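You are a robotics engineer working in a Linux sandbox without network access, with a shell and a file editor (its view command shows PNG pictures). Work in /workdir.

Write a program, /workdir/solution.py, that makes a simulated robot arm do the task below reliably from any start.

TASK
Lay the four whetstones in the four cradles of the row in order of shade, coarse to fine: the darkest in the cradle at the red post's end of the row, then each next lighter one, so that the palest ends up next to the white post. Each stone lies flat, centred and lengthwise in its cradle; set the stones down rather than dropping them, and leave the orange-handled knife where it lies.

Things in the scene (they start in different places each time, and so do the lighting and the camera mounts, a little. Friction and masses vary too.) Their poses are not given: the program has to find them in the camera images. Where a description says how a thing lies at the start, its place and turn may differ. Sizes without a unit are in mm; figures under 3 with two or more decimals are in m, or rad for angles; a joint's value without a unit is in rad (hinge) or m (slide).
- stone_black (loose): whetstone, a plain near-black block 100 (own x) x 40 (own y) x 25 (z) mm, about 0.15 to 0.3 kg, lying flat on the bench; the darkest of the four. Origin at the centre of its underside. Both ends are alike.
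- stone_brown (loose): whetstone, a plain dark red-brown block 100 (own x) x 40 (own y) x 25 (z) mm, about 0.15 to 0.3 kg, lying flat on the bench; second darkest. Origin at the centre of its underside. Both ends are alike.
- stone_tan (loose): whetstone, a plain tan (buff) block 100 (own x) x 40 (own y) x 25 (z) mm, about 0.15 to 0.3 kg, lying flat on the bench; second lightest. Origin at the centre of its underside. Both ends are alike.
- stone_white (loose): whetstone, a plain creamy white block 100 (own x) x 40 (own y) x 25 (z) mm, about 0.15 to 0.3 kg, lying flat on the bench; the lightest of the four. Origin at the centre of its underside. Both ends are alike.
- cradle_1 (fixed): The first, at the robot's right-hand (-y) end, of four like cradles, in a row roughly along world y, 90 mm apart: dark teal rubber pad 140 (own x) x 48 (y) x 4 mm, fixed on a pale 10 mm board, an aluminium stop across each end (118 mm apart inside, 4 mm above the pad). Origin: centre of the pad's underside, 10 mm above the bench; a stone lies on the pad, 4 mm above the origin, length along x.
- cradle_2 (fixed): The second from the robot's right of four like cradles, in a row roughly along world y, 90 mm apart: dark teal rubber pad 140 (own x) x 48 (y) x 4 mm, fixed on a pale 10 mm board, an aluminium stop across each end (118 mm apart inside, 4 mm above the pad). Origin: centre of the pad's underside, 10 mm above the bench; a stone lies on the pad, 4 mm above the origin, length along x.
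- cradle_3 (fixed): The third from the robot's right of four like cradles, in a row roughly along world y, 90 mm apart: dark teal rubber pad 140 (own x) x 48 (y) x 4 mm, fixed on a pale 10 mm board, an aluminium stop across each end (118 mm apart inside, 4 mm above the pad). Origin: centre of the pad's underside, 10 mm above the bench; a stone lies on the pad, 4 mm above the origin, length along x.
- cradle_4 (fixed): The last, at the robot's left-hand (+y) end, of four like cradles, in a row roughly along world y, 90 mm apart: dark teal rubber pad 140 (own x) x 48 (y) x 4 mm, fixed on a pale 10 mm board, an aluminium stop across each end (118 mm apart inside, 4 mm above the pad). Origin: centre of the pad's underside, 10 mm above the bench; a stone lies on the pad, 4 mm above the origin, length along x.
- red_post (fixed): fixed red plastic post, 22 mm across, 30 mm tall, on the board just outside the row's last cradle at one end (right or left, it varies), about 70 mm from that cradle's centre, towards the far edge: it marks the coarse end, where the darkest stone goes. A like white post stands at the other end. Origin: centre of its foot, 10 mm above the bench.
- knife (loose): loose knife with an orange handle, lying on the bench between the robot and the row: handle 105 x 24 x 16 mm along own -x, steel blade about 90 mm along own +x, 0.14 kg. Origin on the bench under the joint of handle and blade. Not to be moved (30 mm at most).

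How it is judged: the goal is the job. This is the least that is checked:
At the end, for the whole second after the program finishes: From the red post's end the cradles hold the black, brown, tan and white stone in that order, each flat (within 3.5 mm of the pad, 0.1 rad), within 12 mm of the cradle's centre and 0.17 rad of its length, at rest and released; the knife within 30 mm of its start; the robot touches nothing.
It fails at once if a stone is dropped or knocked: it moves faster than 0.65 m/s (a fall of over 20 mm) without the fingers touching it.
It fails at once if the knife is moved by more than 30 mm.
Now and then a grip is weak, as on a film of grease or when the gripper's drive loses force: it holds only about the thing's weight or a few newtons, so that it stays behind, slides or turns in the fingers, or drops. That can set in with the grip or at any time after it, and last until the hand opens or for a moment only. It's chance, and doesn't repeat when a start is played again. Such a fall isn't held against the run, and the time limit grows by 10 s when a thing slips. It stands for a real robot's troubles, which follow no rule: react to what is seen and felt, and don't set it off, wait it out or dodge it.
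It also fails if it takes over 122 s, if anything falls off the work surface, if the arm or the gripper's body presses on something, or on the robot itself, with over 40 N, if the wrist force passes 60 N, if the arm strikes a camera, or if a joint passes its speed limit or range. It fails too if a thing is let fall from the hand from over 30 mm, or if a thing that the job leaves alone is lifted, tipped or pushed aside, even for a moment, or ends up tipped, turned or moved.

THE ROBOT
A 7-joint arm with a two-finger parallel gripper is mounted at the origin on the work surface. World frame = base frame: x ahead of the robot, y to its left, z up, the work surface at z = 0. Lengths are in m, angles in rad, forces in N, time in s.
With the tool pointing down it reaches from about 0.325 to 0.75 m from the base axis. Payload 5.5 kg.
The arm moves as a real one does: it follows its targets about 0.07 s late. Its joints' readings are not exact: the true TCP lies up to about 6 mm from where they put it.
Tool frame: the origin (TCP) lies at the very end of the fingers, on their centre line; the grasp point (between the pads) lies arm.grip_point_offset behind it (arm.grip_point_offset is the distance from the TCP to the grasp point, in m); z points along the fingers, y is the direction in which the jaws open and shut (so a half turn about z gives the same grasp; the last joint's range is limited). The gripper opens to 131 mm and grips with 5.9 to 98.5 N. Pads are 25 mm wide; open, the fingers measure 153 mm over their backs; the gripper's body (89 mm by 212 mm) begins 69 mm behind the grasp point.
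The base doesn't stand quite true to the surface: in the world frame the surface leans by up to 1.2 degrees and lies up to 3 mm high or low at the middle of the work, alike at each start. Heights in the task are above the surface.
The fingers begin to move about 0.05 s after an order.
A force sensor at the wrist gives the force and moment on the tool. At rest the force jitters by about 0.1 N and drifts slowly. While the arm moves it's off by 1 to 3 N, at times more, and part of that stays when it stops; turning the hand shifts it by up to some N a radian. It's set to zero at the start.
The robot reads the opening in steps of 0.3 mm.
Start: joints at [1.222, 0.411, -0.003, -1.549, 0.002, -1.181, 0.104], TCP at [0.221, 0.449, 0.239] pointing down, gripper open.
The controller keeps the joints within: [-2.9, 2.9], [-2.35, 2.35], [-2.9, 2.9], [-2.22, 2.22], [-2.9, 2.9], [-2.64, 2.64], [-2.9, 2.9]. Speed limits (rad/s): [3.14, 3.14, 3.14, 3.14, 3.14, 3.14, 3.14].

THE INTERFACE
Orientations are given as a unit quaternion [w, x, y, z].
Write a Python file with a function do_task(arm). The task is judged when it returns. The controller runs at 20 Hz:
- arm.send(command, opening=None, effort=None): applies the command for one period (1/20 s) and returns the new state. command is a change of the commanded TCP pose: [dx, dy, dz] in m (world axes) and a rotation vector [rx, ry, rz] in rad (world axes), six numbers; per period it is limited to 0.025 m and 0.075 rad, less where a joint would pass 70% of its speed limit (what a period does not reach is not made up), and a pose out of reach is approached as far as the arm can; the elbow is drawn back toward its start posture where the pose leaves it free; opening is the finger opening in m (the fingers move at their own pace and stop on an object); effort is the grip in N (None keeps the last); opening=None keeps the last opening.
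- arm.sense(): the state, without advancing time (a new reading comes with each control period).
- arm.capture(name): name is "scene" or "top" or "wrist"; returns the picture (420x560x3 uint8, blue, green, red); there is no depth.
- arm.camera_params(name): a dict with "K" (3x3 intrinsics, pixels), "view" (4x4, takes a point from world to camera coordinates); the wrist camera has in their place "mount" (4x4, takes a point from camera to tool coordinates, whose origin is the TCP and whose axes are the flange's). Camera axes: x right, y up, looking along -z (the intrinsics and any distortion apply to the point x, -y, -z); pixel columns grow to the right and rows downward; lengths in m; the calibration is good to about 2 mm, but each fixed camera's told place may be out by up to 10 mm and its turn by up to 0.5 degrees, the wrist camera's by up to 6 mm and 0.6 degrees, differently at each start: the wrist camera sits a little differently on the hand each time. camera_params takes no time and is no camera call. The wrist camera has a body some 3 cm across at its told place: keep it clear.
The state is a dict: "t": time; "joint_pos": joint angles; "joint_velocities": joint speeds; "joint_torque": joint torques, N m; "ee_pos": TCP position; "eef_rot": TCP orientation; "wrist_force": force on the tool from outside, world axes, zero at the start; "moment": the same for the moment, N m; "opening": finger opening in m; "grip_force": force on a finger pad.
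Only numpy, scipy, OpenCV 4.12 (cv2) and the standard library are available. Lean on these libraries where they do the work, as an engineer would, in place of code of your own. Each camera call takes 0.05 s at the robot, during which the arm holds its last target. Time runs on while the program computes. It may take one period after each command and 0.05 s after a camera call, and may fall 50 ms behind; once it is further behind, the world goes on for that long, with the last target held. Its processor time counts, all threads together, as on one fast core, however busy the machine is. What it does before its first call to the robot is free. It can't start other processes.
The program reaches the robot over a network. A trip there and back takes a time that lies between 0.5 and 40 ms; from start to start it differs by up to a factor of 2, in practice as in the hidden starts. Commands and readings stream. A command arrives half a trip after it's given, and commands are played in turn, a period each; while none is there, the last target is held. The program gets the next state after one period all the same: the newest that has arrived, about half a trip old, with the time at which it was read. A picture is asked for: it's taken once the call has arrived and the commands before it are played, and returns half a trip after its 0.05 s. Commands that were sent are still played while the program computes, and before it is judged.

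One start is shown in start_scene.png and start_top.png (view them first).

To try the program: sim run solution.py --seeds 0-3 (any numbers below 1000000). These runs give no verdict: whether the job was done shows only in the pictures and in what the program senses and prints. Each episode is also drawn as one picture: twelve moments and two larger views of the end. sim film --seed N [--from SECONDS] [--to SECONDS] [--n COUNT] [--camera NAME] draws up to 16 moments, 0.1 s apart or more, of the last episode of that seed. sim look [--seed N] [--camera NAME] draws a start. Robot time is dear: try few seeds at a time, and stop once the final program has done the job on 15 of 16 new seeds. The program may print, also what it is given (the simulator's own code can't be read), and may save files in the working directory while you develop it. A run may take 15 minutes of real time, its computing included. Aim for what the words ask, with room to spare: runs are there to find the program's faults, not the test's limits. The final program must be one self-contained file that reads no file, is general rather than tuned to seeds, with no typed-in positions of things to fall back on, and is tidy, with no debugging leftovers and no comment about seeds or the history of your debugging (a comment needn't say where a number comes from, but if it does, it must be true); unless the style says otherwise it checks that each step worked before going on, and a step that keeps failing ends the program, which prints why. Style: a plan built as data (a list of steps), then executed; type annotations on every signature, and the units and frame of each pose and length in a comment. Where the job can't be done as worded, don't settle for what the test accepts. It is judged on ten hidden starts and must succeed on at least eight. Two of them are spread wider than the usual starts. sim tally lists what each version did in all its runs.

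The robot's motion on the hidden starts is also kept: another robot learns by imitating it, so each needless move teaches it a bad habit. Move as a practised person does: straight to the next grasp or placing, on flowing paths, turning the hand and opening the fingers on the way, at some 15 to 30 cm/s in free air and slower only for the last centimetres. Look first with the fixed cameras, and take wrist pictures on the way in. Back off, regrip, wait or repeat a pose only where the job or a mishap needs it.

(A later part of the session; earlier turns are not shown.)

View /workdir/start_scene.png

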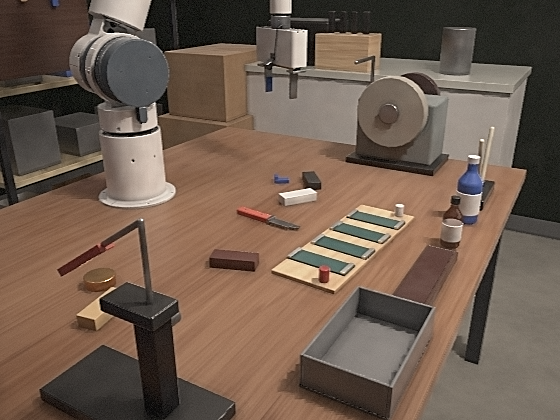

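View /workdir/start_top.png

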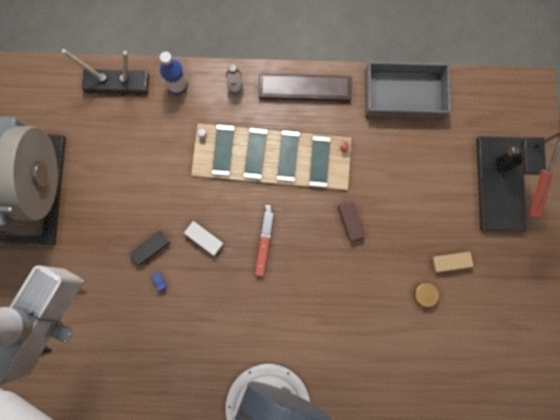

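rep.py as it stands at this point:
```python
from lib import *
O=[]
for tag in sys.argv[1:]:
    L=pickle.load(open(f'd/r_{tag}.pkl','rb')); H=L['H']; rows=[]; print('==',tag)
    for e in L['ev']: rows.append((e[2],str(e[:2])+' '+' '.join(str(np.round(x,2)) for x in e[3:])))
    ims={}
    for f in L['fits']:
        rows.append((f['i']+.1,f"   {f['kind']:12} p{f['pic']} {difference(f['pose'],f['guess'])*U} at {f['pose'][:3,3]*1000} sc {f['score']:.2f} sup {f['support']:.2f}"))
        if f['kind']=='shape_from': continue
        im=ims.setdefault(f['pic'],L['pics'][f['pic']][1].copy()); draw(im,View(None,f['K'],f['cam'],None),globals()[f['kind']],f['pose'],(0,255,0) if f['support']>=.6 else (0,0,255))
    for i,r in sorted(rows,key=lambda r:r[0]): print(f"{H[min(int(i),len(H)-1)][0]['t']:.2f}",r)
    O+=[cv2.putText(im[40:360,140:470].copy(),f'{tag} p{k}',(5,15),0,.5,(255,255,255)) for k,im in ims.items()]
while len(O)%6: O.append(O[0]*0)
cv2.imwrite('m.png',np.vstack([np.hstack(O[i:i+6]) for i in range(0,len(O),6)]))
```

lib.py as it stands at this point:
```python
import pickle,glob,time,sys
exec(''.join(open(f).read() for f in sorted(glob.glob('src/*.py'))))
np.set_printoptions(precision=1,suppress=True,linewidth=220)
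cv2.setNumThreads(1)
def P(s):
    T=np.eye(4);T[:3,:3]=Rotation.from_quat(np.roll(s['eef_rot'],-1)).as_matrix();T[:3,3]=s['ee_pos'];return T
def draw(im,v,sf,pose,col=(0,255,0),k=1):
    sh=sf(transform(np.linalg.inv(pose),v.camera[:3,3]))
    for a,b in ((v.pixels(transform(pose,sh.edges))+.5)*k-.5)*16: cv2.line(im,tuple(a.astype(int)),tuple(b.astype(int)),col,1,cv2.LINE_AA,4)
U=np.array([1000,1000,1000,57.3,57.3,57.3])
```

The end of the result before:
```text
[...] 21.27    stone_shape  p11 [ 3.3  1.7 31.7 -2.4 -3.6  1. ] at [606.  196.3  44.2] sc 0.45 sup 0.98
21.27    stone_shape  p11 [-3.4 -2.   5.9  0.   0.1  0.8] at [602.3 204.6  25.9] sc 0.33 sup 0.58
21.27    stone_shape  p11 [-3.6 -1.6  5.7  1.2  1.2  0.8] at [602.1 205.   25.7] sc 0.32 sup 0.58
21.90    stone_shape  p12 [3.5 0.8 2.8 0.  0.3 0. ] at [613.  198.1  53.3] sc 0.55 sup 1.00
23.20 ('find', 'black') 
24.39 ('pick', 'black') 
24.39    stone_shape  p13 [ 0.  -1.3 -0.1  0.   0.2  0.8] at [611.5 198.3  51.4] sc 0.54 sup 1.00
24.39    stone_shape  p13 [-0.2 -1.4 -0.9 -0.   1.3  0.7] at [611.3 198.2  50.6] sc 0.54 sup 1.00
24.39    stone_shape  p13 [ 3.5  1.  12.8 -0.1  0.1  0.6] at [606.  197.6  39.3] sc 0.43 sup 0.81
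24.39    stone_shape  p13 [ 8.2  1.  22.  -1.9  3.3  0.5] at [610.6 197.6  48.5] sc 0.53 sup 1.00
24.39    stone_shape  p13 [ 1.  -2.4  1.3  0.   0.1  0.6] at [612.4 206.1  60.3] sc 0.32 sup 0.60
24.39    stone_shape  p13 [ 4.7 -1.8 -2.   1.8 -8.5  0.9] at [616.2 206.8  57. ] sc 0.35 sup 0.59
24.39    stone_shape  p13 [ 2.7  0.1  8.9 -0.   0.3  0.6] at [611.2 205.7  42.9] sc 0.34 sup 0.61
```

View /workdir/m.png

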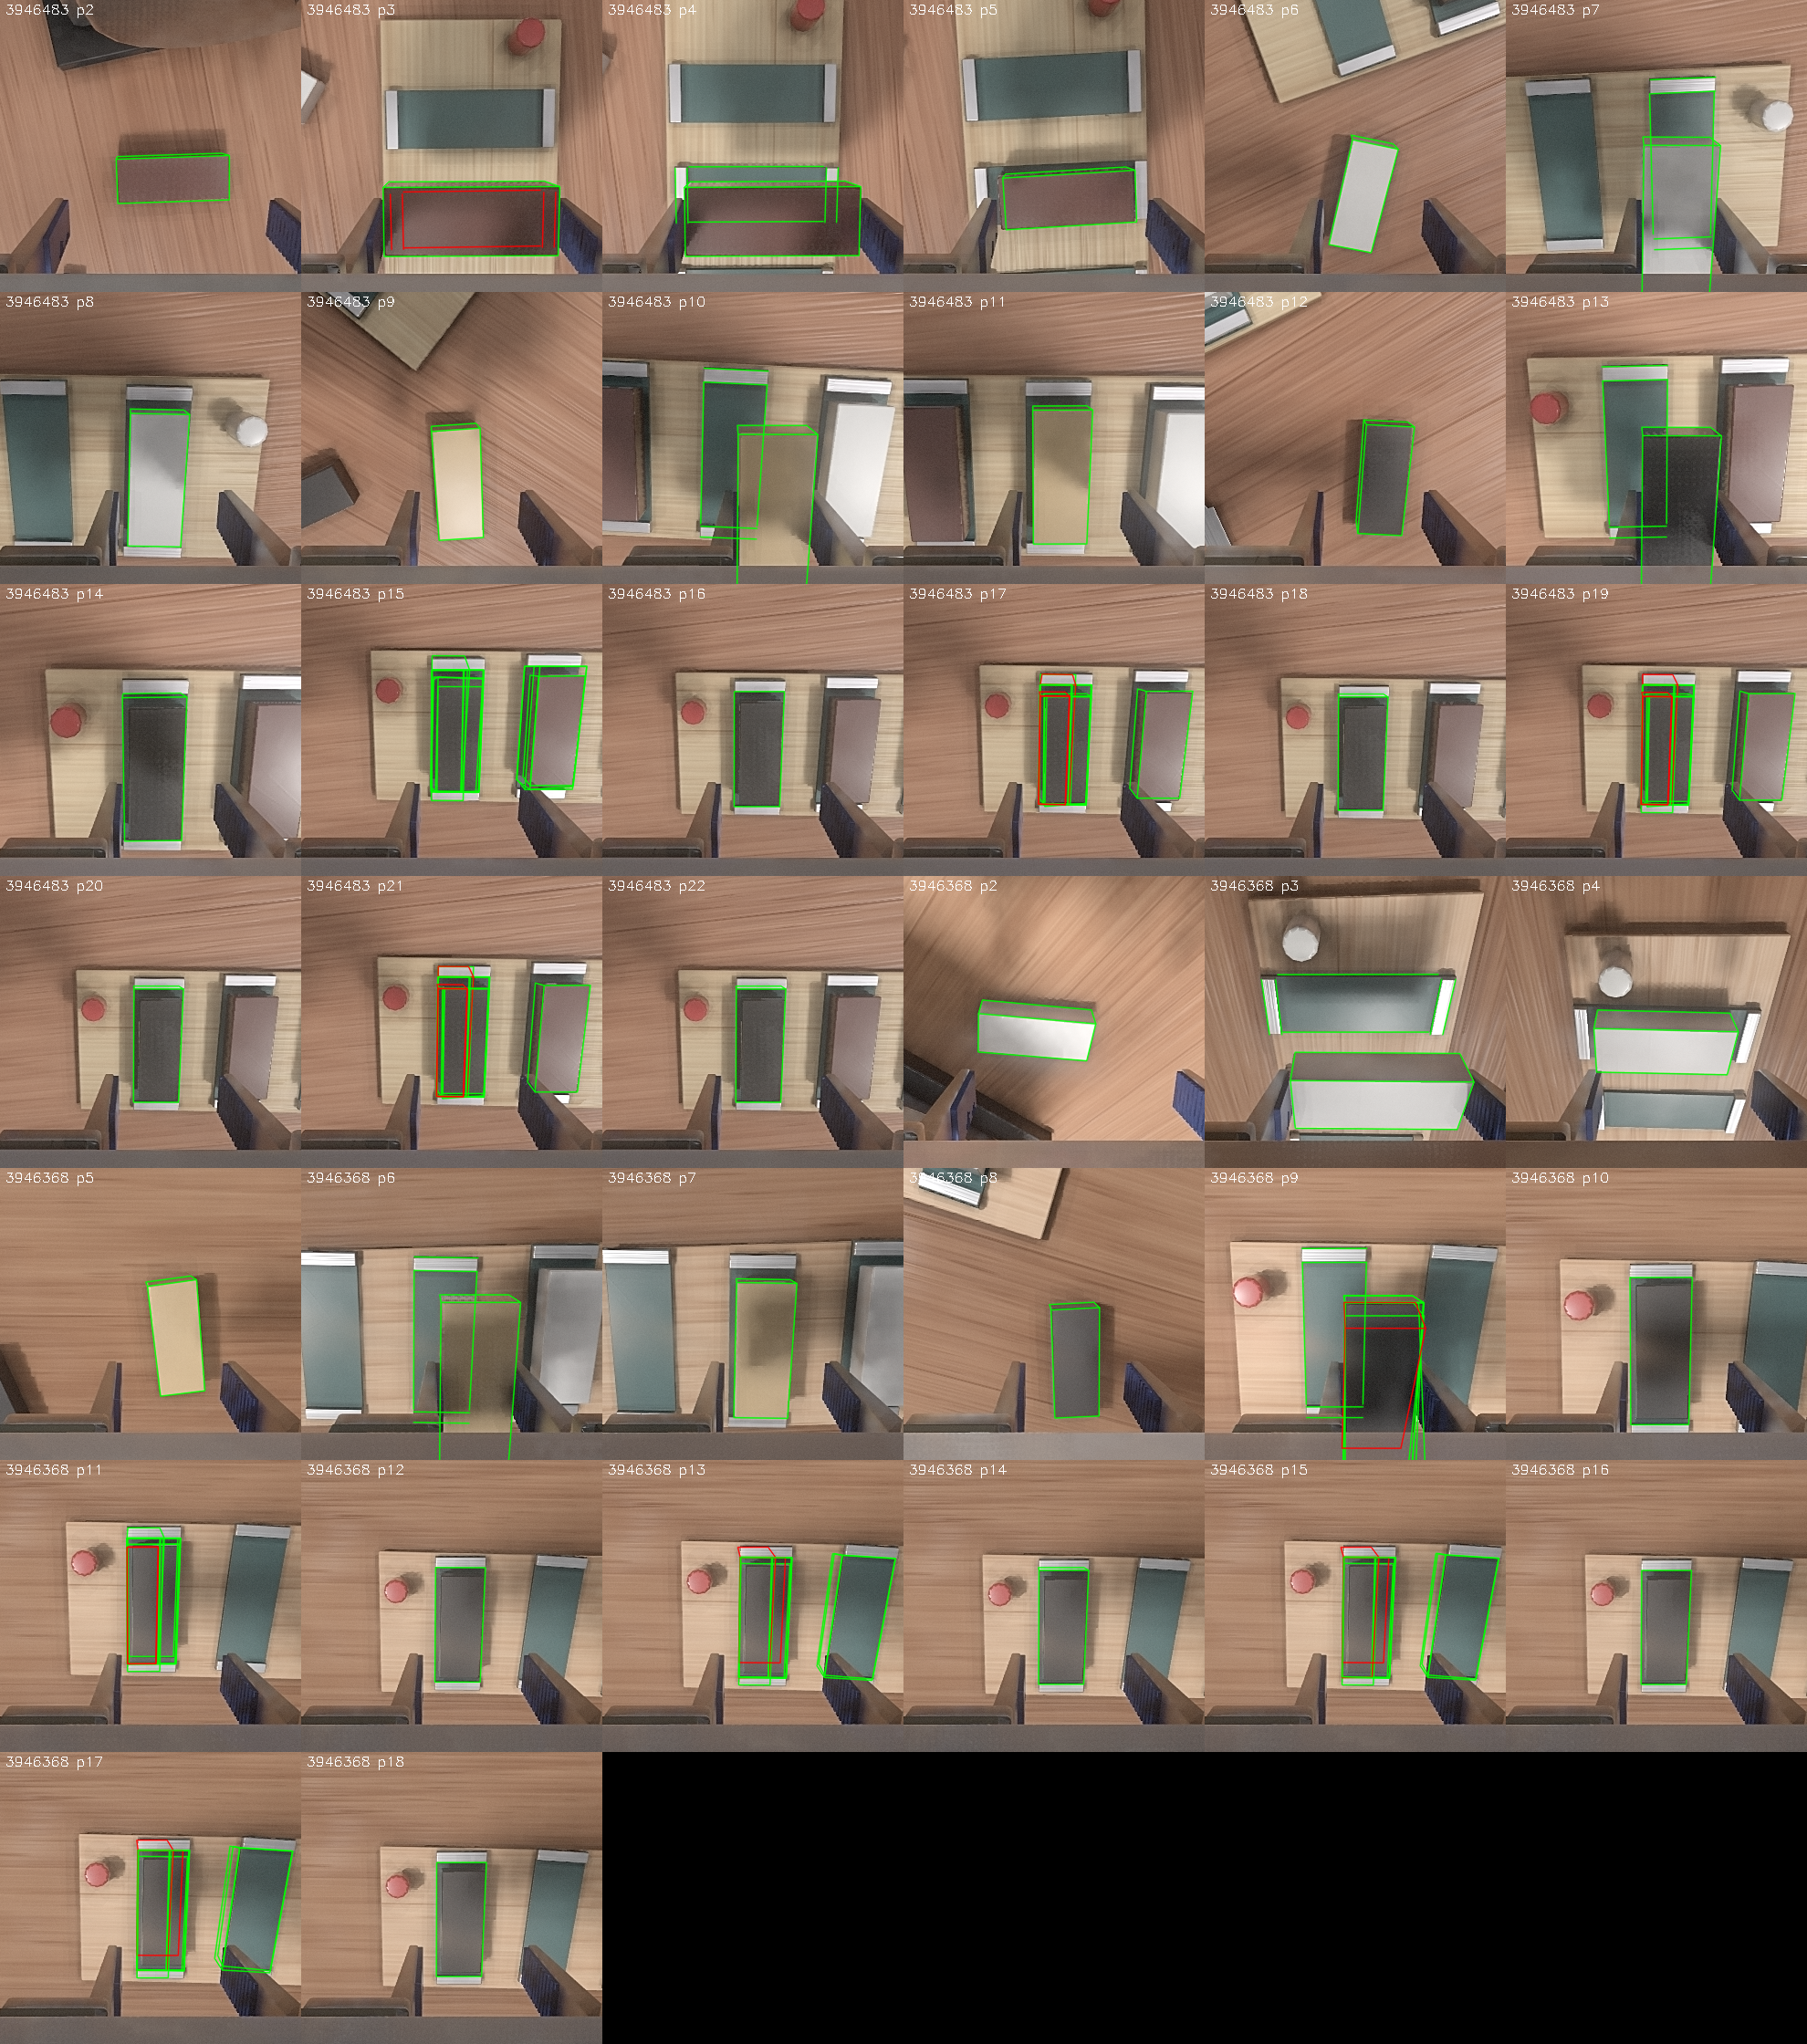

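```bash
cd /workdir; python3 rep.py 3946364 3946367; cat > fz.py <<'E'
from lib import *
for tag in sys.argv[2:]:
  L=pickle.load(open(f'd/r_{tag}.pkl','rb')); H=L['H']; F=np.array([np.linalg.norm(h[0]['wrist_force']) for h in H]); k=np.convolve(F>float(sys.argv[1]),np.ones(9),'same')>0
  print(tag)
  for (s,c,o),u in zip(H,k):
    if u: print(f"{s['t']:.2f}",s['ee_pos']*1000,c*U,s['wrist_force'],round(s['opening']*1000,1),round(s['grip_force'],1),o)
E
python3 fz.py 22 3946364
```

View /workdir/pics/film_18_118.png

```text
== 3946364
0.51 ('pick', 'brown') 
0.51    shape_from   p1 [ 0.3 -1.4  1.4 -0.  -0.   0.1] at [ 0.3 -1.4  1.4] sc 0.80 sup 1.00
1.79    stone_shape  p2 [-4.1  0.8 -6.4  0.   0.  -0.1] at [472.2 469.4   6.1] sc 0.49 sup 0.92
2.89 ('place', 'brown') 
5.07    stone_shape  p3 [ 0.   0.   0.   0.1 -0.5 -0.2] at [13.2 -0.4  4.4] sc 0.52 sup 1.00
5.12    cradle_shape p3 [ 2.  -0.1  0.1  0.  -0.  -0.1] at [625.8  18.8  14.1] sc 0.52 sup 0.67
6.37 ('rel', 'brown') [ 2.8 -0.6 -1.1 -0.1 -0.3 -0. ] 0.04 0.35
6.37 ('pick', 'tan') 
6.90    stone_shape  p4 [-1.1 -0.1  0.7  0.   0.1  0.4] at [627.5  18.2  26.1] sc 0.64 sup 0.98
8.07    stone_shape  p5 [ 4.8  2.   0.1  0.1  0.2 -0.1] at [433.5 -29.   12.6] sc 0.75 sup 0.99
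9.12 ('place', 'tan') 
10.85    stone_shape  p6 [ 0.  0.  0.  0.  1. -0.] at [-0.2 -0.3 -8. ] sc 0.22 sup 0.91
10.90    cradle_shape p6 [-2.4  1.3 -1.8  0.   0.  -0.7] at [616.9 -64.2  12.2] sc 0.76 sup 1.00
11.90 ('rel', 'tan') [ 1.4 -0.9  3.7 -0.2 -0.1 -0. ] 0.04 0.0
11.90 ('pick', 'black') 
12.43    stone_shape  p7 [-0.6 -0.4 -2.6  0.   0.3 -0.1] at [617.6 -65.5  25.9] sc 0.68 sup 0.99
13.75    stone_shape  p8 [-0.8  5.9 -1.5  0.1 -0.1 -1.2] at [ 621.8 -325.4   11. ] sc 0.63 sup 0.93
14.80 ('place', 'black') 
17.07    stone_shape  p9 [ 0.   0.   0.  -0.1 -0.3  0.1] at [-0.   0.6 -7.1] sc 0.51 sup 0.94
17.12    cradle_shape p9 [-0.5 -6.6 -0.8  0.   0.  -0.5] at [632.5 111.2  13.2] sc 0.66 sup 0.98
18.52 ('rel', 'black') [ 1.  -0.5 -3.7 -0.1 -0.  -0.1] 0.04 0.0
18.52 ('pick', 'white') 
19.05    stone_shape  p10 [-1.1  0.6 -0.7  0.1  0.5  0.4] at [632.5 111.3  21.3] sc 0.52 sup 0.91
20.18    stone_shape  p11 [-3.6 -6.5 -5.4 -0.2  0.3 -0.2] at [486.1 245.1   7.2] sc 0.83 sup 0.96
21.18 ('place', 'white') 
23.31    stone_shape  p12 [ 0.   0.   0.  -0.   0.8 -0.1] at [ 0.  -0.  -5.6] sc 0.35 sup 0.94
23.36    cradle_shape p12 [ 3.6  2.9  0.4 -0.   0.   0.2] at [ 610.8 -159.7   14.4] sc 0.70 sup 0.97
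24.51 ('rel', 'white') [ 1.6 -0.8  0.4 -0.2 -0.1 -0. ] 0.04 0.0
24.51 ('withdraw', '') 
25.04    stone_shape  p13 [ 0.2  0.3  1.6 -0.   0.3 -0.1] at [ 612.6 -160.2   28.8] sc 0.72 sup 1.00
== 3946367
0.50 ('pick', 'black') 
0.50    shape_from   p1 [ 0.6  2.1  2.4  0.   0.  -0.2] at [0.6 2.1 2.4] sc 0.81 sup 1.00
2.62    stone_shape  p2 [-2.1 17.8 -3.8 -0.  -0.   0.3] at [573.1 340.7   8.7] sc 0.61 sup 0.81
3.62 ('place', 'black') 
5.94    stone_shape  p3 [ 0.   0.   0.   0.1 -0.3 -0. ] at [-2.2 -0.1 -4.8] sc 0.60 sup 1.00
5.99    cradle_shape p3 [ 0.4  0.4  1.  -0.  -0.   0.4] at [ 651.6 -132.9   15. ] sc 0.70 sup 1.00
7.14 ('rel', 'black') [ 1.9 -0.8 -1.  -0.2 -0.1  0. ] 0.04 0.0
7.14 ('pick', 'white') 
7.66    stone_shape  p4 [-1.1  0.3  0.4 -0.   0.4  0.2] at [ 652.4 -133.3   26.9] sc 0.62 sup 0.89
8.88    stone_shape  p5 [ 1.3  1.5  5.5 -0.3  0.1  0.4] at [ 480.4 -352.2   18. ] sc 0.78 sup 0.95
9.88 ('place', 'white') 
12.20    stone_shape  p6 [ 0.   0.   0.   0.1  0.5 -0.2] at [-1.8 -0.  -5.6] sc 0.56 sup 0.92
12.25    cradle_shape p6 [-1.4 -2.6 -0.1  0.   0.1 -0.1] at [628.1 136.2  13.9] sc 0.68 sup 1.00
13.60 ('rel', 'white') [ 1.7 -0.4 -3.9 -0.1 -0.1 -0. ] 0.04 0.0
13.60 ('pick', 'brown') 
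14.12    stone_shape  p7 [-0.   1.2  2.4  0.1  0.5  0.1] at [629.7 136.9  24.9] sc 0.75 sup 1.00
15.09    stone_shape  p8 [-3.5 -6.5 -2.  -0.1  0.   0.3] at [459.4 100.2  10.5] sc 0.37 sup 0.88
16.09 ('place', 'brown') 
17.67    stone_shape  p9 [ 0.  0.  0.  0. -1.  0.] at [ 1.7 -0.2 -6.3] sc 0.59 sup 0.96
17.72    cradle_shape p9 [ 1.8  5.2  0.  -0.   0.   1.5] at [640.2 -37.7  14. ] sc 0.63 sup 1.00
18.92 ('rel', 'brown') [ 1.7 -0.5 -1.2 -0.1 -0.1 -0. ] 0.04 0.0
18.92 ('pick', 'tan') 
19.43    stone_shape  p10 [-0.9  0.1  0.4 -0.2 -0.   0.4] at [641.  -38.   25.7] sc 0.68 sup 0.94
20.56    stone_shape  p11 [2.1 4.3 0.8 0.1 0.  0.1] at [ 521.6 -159.4   13.3] sc 0.76 sup 1.00
21.56 ('place', 'tan') 
23.38    stone_shape  p12 [ 0.   0.   0.  -0.   1.6 -0.1] at [-0.6 -0.2 -7.8] sc 0.51 sup 0.80
23.43    cradle_shape p12 [ 1.6 -0.3  0.4  0.   0.1 -0.2] at [632.8  44.9  14.4] sc 0.67 sup 1.00
24.62 ('rel', 'tan') [ 1.3 -0.5 -1.  -0.1 -0.1 -0.1] 0.04 0.0
24.62 ('withdraw', '') 
25.15    stone_shape  p13 [-0.1  1.  -2.2  0.   0.7  0.1] at [634.   45.5  23.7] sc 0.59 sup 0.91
3946364
8.88 [435.7 -28.6   9.1] [0. 0. 0. 0. 0. 0.] [-0.2 -0.3  0.3] 60.1 0.0 0.0
8.93 [435.2 -28.8   7.4] [0. 0. 0. 0. 0. 0.] [-0.1 -0.3 -0.5] 58.3 0.0 0.0
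8.97 [434.7 -29.1   6.8] [0. 0. 0. 0. 0. 0.] [-0.2 -0.3  0.4] 50.5 0.0 0.0
9.03 [434.1 -29.4   6.2] [0. 0. 0. 0. 0. 0.] [-2.9 -0.9  0.5] 40.1 0.4 0.0
9.07 [434.4 -29.6   6.1] [0. 0. 0. 0. 0. 0.] [-0.1  4.  22.6] 39.9 35.0 0.0
9.12 [434.4 -29.6   6.1] [-0.   0.   1.8 -0.  -0.   0. ] [-1.2  4.2 25.2] 39.9 35.0 None
9.18 [434.4 -29.6   6.2] [0. 0. 0. 0. 0. 0.] [ 1.3  2.2 10.5] 39.9 35.0 None
9.22 [433.5 -29.6   6.3] [-0.   0.   1.8 -0.  -0.   0. ] [ 0.1  0.1 -2.1] 39.9 35.0 None
9.28 [432.7 -29.7   6.7] [ 0.   0.   3.6 -0.   0.  -0. ] [-0.5 -0.1 -2.6] 39.9 35.0 None
9.32 [433.1 -30.    8.2] [ 0.   0.   5.6 -0.   0.  -0. ] [ 0.2 -0.5 -2.9] 39.9 35.0 None
14.30 [ 623.8 -325.1   21.5] [ 0.   0.  -3.8 -0.  -0.   0. ] [-0.6 -1.2 -0.5] 60.1 0.0 0.06
14.35 [ 623.2 -325.2   16.3] [ 0.   0.  -3.2 -0.  -0.   0. ] [-0.1 -0.9 -0.1] 60.1 0.0 0.06
14.40 [ 623.1 -325.6   12.5] [ 0.   0.  -2.6 -0.  -0.   0. ] [ 0.3 -0.9 -0.4] 60.1 0.0 0.06
14.45 [ 623.1 -325.9    9.6] [ 0.   0.  -1.9 -0.  -0.   0. ] [ 0.7 -1.  -1.3] 60.1 0.0 0.06
14.50 [ 623.2 -326.1    7.5] [0. 0. 0. 0. 0. 0.] [ 2.8  3.8 30.2] 60.1 18.1 0.0
14.55 [ 622.5 -326.2    7.5] [0. 0. 0. 0. 0. 0.] [-5.9  3.  12.9] 58.3 5.9 0.0
14.60 [ 620.6 -326.8    7.3] [0. 0. 0. 0. 0. 0.] [-12.8   6.8  24.4] 50.8 11.9 0.0
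14.65 [ 620.4 -328.     7.3] [0. 0. 0. 0. 0. 0.] [-11.5   5.4  33.3] 40.4 16.9 0.0
14.70 [ 620.6 -328.2    7.3] [0. 0. 0. 0. 0. 0.] [-11.1   7.2  38.3] 39.9 52.5 0.0
14.75 [ 620.6 -328.2    7.3] [0. 0. 0. 0. 0. 0.] [-12.9   7.7  43.3] 39.9 53.1 0.0
14.80 [ 620.6 -328.2    7.3] [0.  0.  2.1 0.  0.  0. ] [-13.3   9.1  47.2] 39.9 53.6 None
14.85 [ 620.6 -328.2    7.3] [0.  0.  1.2 0.  0.  0. ] [-12.8   7.   40.6] 39.9 52.8 None
14.90 [ 620.6 -328.2    7.3] [0.  0.  2.1 0.  0.  0. ] [-10.2   4.   27.5] 39.9 50.8 None
14.95 [ 620.6 -328.2    7.4] [0. 0. 0. 0. 0. 0.] [-6.7 -0.1 14.2] 39.9 41.8 None
15.00 [ 620.7 -328.1    7.5] [0.  0.  2.1 0.  0.  0. ] [-4.6 -2.2  5.6] 39.9 36.4 None
15.05 [ 620.7 -328.1    7.6] [ 0.   0.   3.8  0.  -0.   0. ] [-3.2 -3.7  2. ] 39.9 35.8 None
15.10 [ 621.  -326.5    8. ] [ 0.   0.   5.7  0.  -0.   0. ] [ 0.8 -0.2 -3.4] 39.9 35.0 None
```

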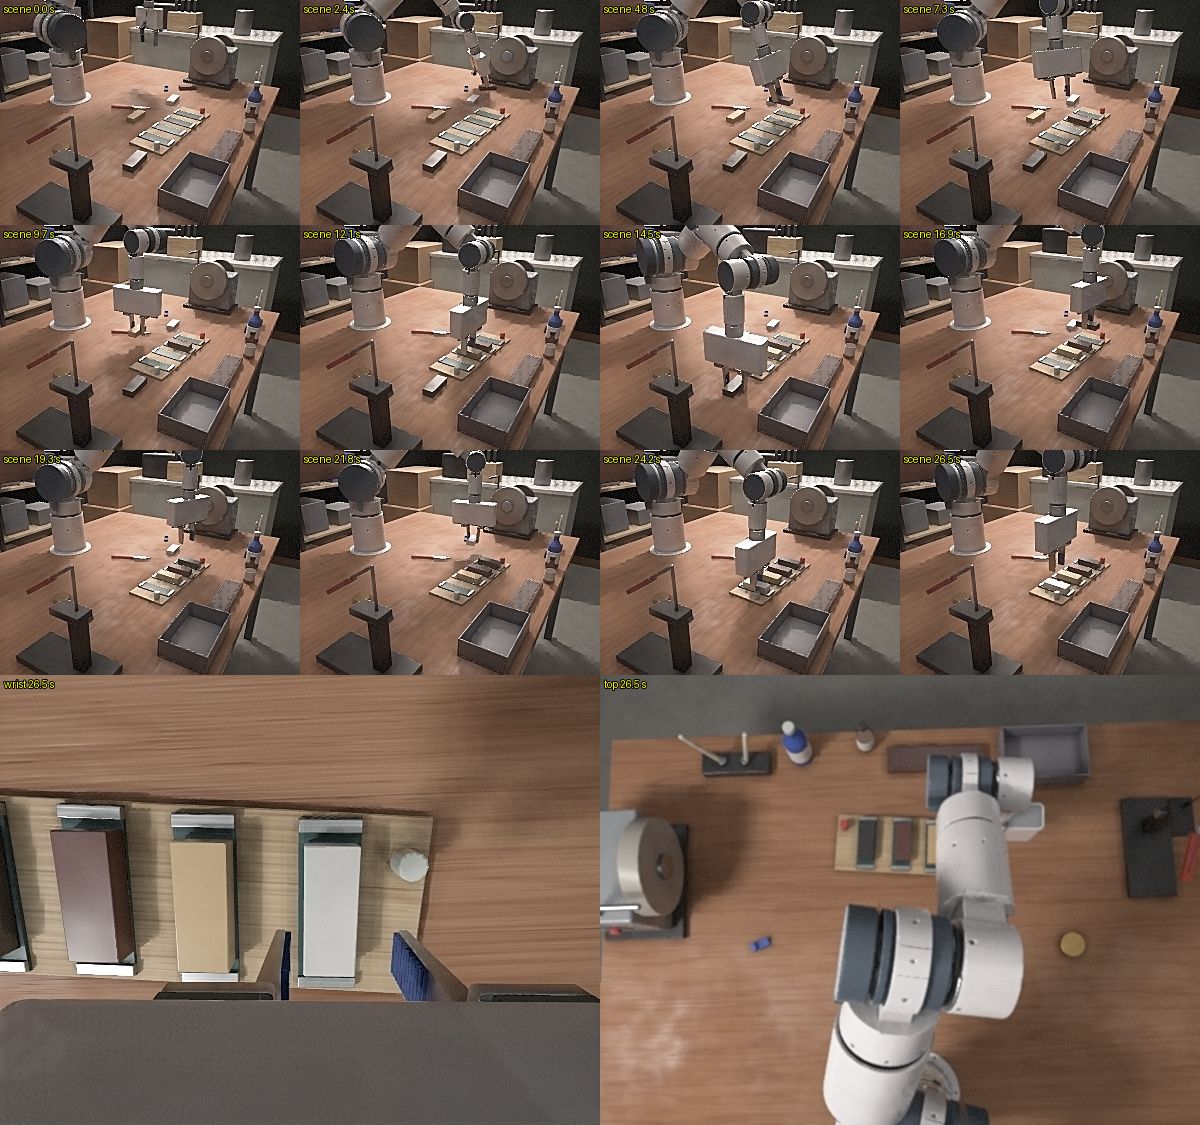

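```bash
cd /workdir; cat > t11.py <<'E'
from lib import *
def picks():
  for fn in sorted(glob.glob('d/r_*')):
    L=pickle.load(open(fn,'rb'))
    for f in L['fits']:
        if f['kind']=='stone_shape' and f['spread'][0]==.01: 
            ev=[e for e in L['ev'] if e[2]<=f['i']][-1]
            v=make_view(L['pics'][f['pic']][1],f['K'],f['cam']); v.clear=f['clear'].astype(np.float32)
            yield fn[4:-4],ev[1],f,v,L['pics'][f['pic']][1]
if __name__=='__main__':
  O=[];R=[]
  for tag,sh,f,v,im in picks():
    F=fit_pose(v,stone_shape,f['guess'],ROUGH_SPREAD,2000); p=F.pose; eye=transform(np.linalg.inv(p),v.camera[:3,3])
    R.append((p[1,3],f"{tag} {sh:6} {p[:3,3]*1000} was {f['pose'][2,3]*1000:.1f} sc {F.score:.2f} sup {F.support:.2f} facing {(np.abs(eye)-STONE_HALF)[:2]/np.linalg.norm(eye)*100}"))
    if sh=='black':
        c=v.pixels(p[:3,3]).astype(int); k=5; big=cv2.resize(cv2.convertScaleAbs(im,None,1.6),None,fx=k,fy=k,interpolation=cv2.INTER_NEAREST)
        for q in (v.pixels(transform(p,box_corners(-STONE_HALF,STONE_HALF)))+.5)*k: cv2.circle(big,tuple(q.astype(int)),2,(0,255,0),-1)
        O.append(cv2.putText(big[(c[1]-75)*k:(c[1]+75)*k,(c[0]-50)*k:(c[0]+50)*k].copy(),tag,(5,20),0,.7,(0,255,0)))
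  for r in sorted(R): print(r[1])
  cv2.imwrite('m.png',np.vstack([np.hstack(O[:3]),np.hstack(O[3:6])]))
E
python3 t11.py
```

View /workdir/m.png

```text
3946368 tan    [ 496.5 -377.7   18.7] was 18.7 sc 0.66 sup 0.94 facing [14.2  3.6]
3851267 black  [ 492.3 -358.7   16. ] was 16.7 sc 0.58 sup 0.91 facing [13.6  8.8]
3946367 white  [ 480.4 -352.2   18. ] was 18.0 sc 0.78 sup 0.95 facing [15.6 -3.9]
3946364 black  [ 621.8 -325.4   11. ] was 11.0 sc 0.63 sup 0.93 facing [4.5 5. ]
3851275 black  [ 588.4 -314.7   14.3] was 14.6 sc 0.55 sup 0.92 facing [ 7.9 11.2]
3946483 tan    [ 485.4 -313.7   15.7] was 15.7 sc 0.58 sup 0.98 facing [16.7 -0.3]
3851267 brown  [ 371.9 -215.7   14.5] was 14.9 sc 0.46 sup 0.85 facing [ 1.1 20.9]
3946368 black  [ 428.9 -213.    14.9] was 14.9 sc 0.52 sup 0.98 facing [17.9  4.8]
3946483 black  [ 390.  -203.8   12.3] was 12.3 sc 0.53 sup 0.83 facing [14.4  9.4]
3946367 tan    [ 521.6 -159.4   13.3] was 13.3 sc 0.76 sup 1.00 facing [ 5. 12.]
3851275 tan    [454.9 -90.8  13.9] was 25.1 sc 0.71 sup 0.81 facing [18.8  9.7]
3946364 tan    [433.5 -29.   12.6] was 12.6 sc 0.75 sup 0.99 facing [ 2.1 12.9]
3946367 brown  [459.4 100.2  10.5] was 10.5 sc 0.37 sup 0.88 facing [15.4 -3.9]
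3851275 white  [408.  137.7  10.4] was 9.8 sc 0.74 sup 0.94 facing [19.3 12.8]
3946483 white  [486.7 162.1   9.9] was 9.9 sc 0.75 sup 0.97 facing [14.1  7.5]
3946364 white  [486.1 245.1   7.2] was 7.2 sc 0.83 sup 0.96 facing [10.8 11.1]
3851267 tan    [381.1 256.9  10.8] was 9.9 sc 0.63 sup 0.99 facing [16.8  2.6]
3946367 black  [573.1 340.7   8.7] was 8.7 sc 0.61 sup 0.81 facing [11.4 -1.6]
3851267 white  [525.3 374.6   9.4] was 8.6 sc 0.77 sup 1.00 facing [3.  5.3]
3851275 brown  [404.1 375.    9.7] was 8.7 sc 0.48 sup 0.97 facing [3.9 5.9]
3946483 brown  [473.8 464.2   7.4] was 7.4 sc 0.42 sup 0.85 facing [-3.9  9.1]
3946364 brown  [472.2 469.4   6.1] was 6.1 sc 0.49 sup 0.92 facing [-14.    4.5]
3946368 white  [508.1 478.2   5.9] was 5.9 sc 0.57 sup 0.97 facing [-10.8  46. ]
```

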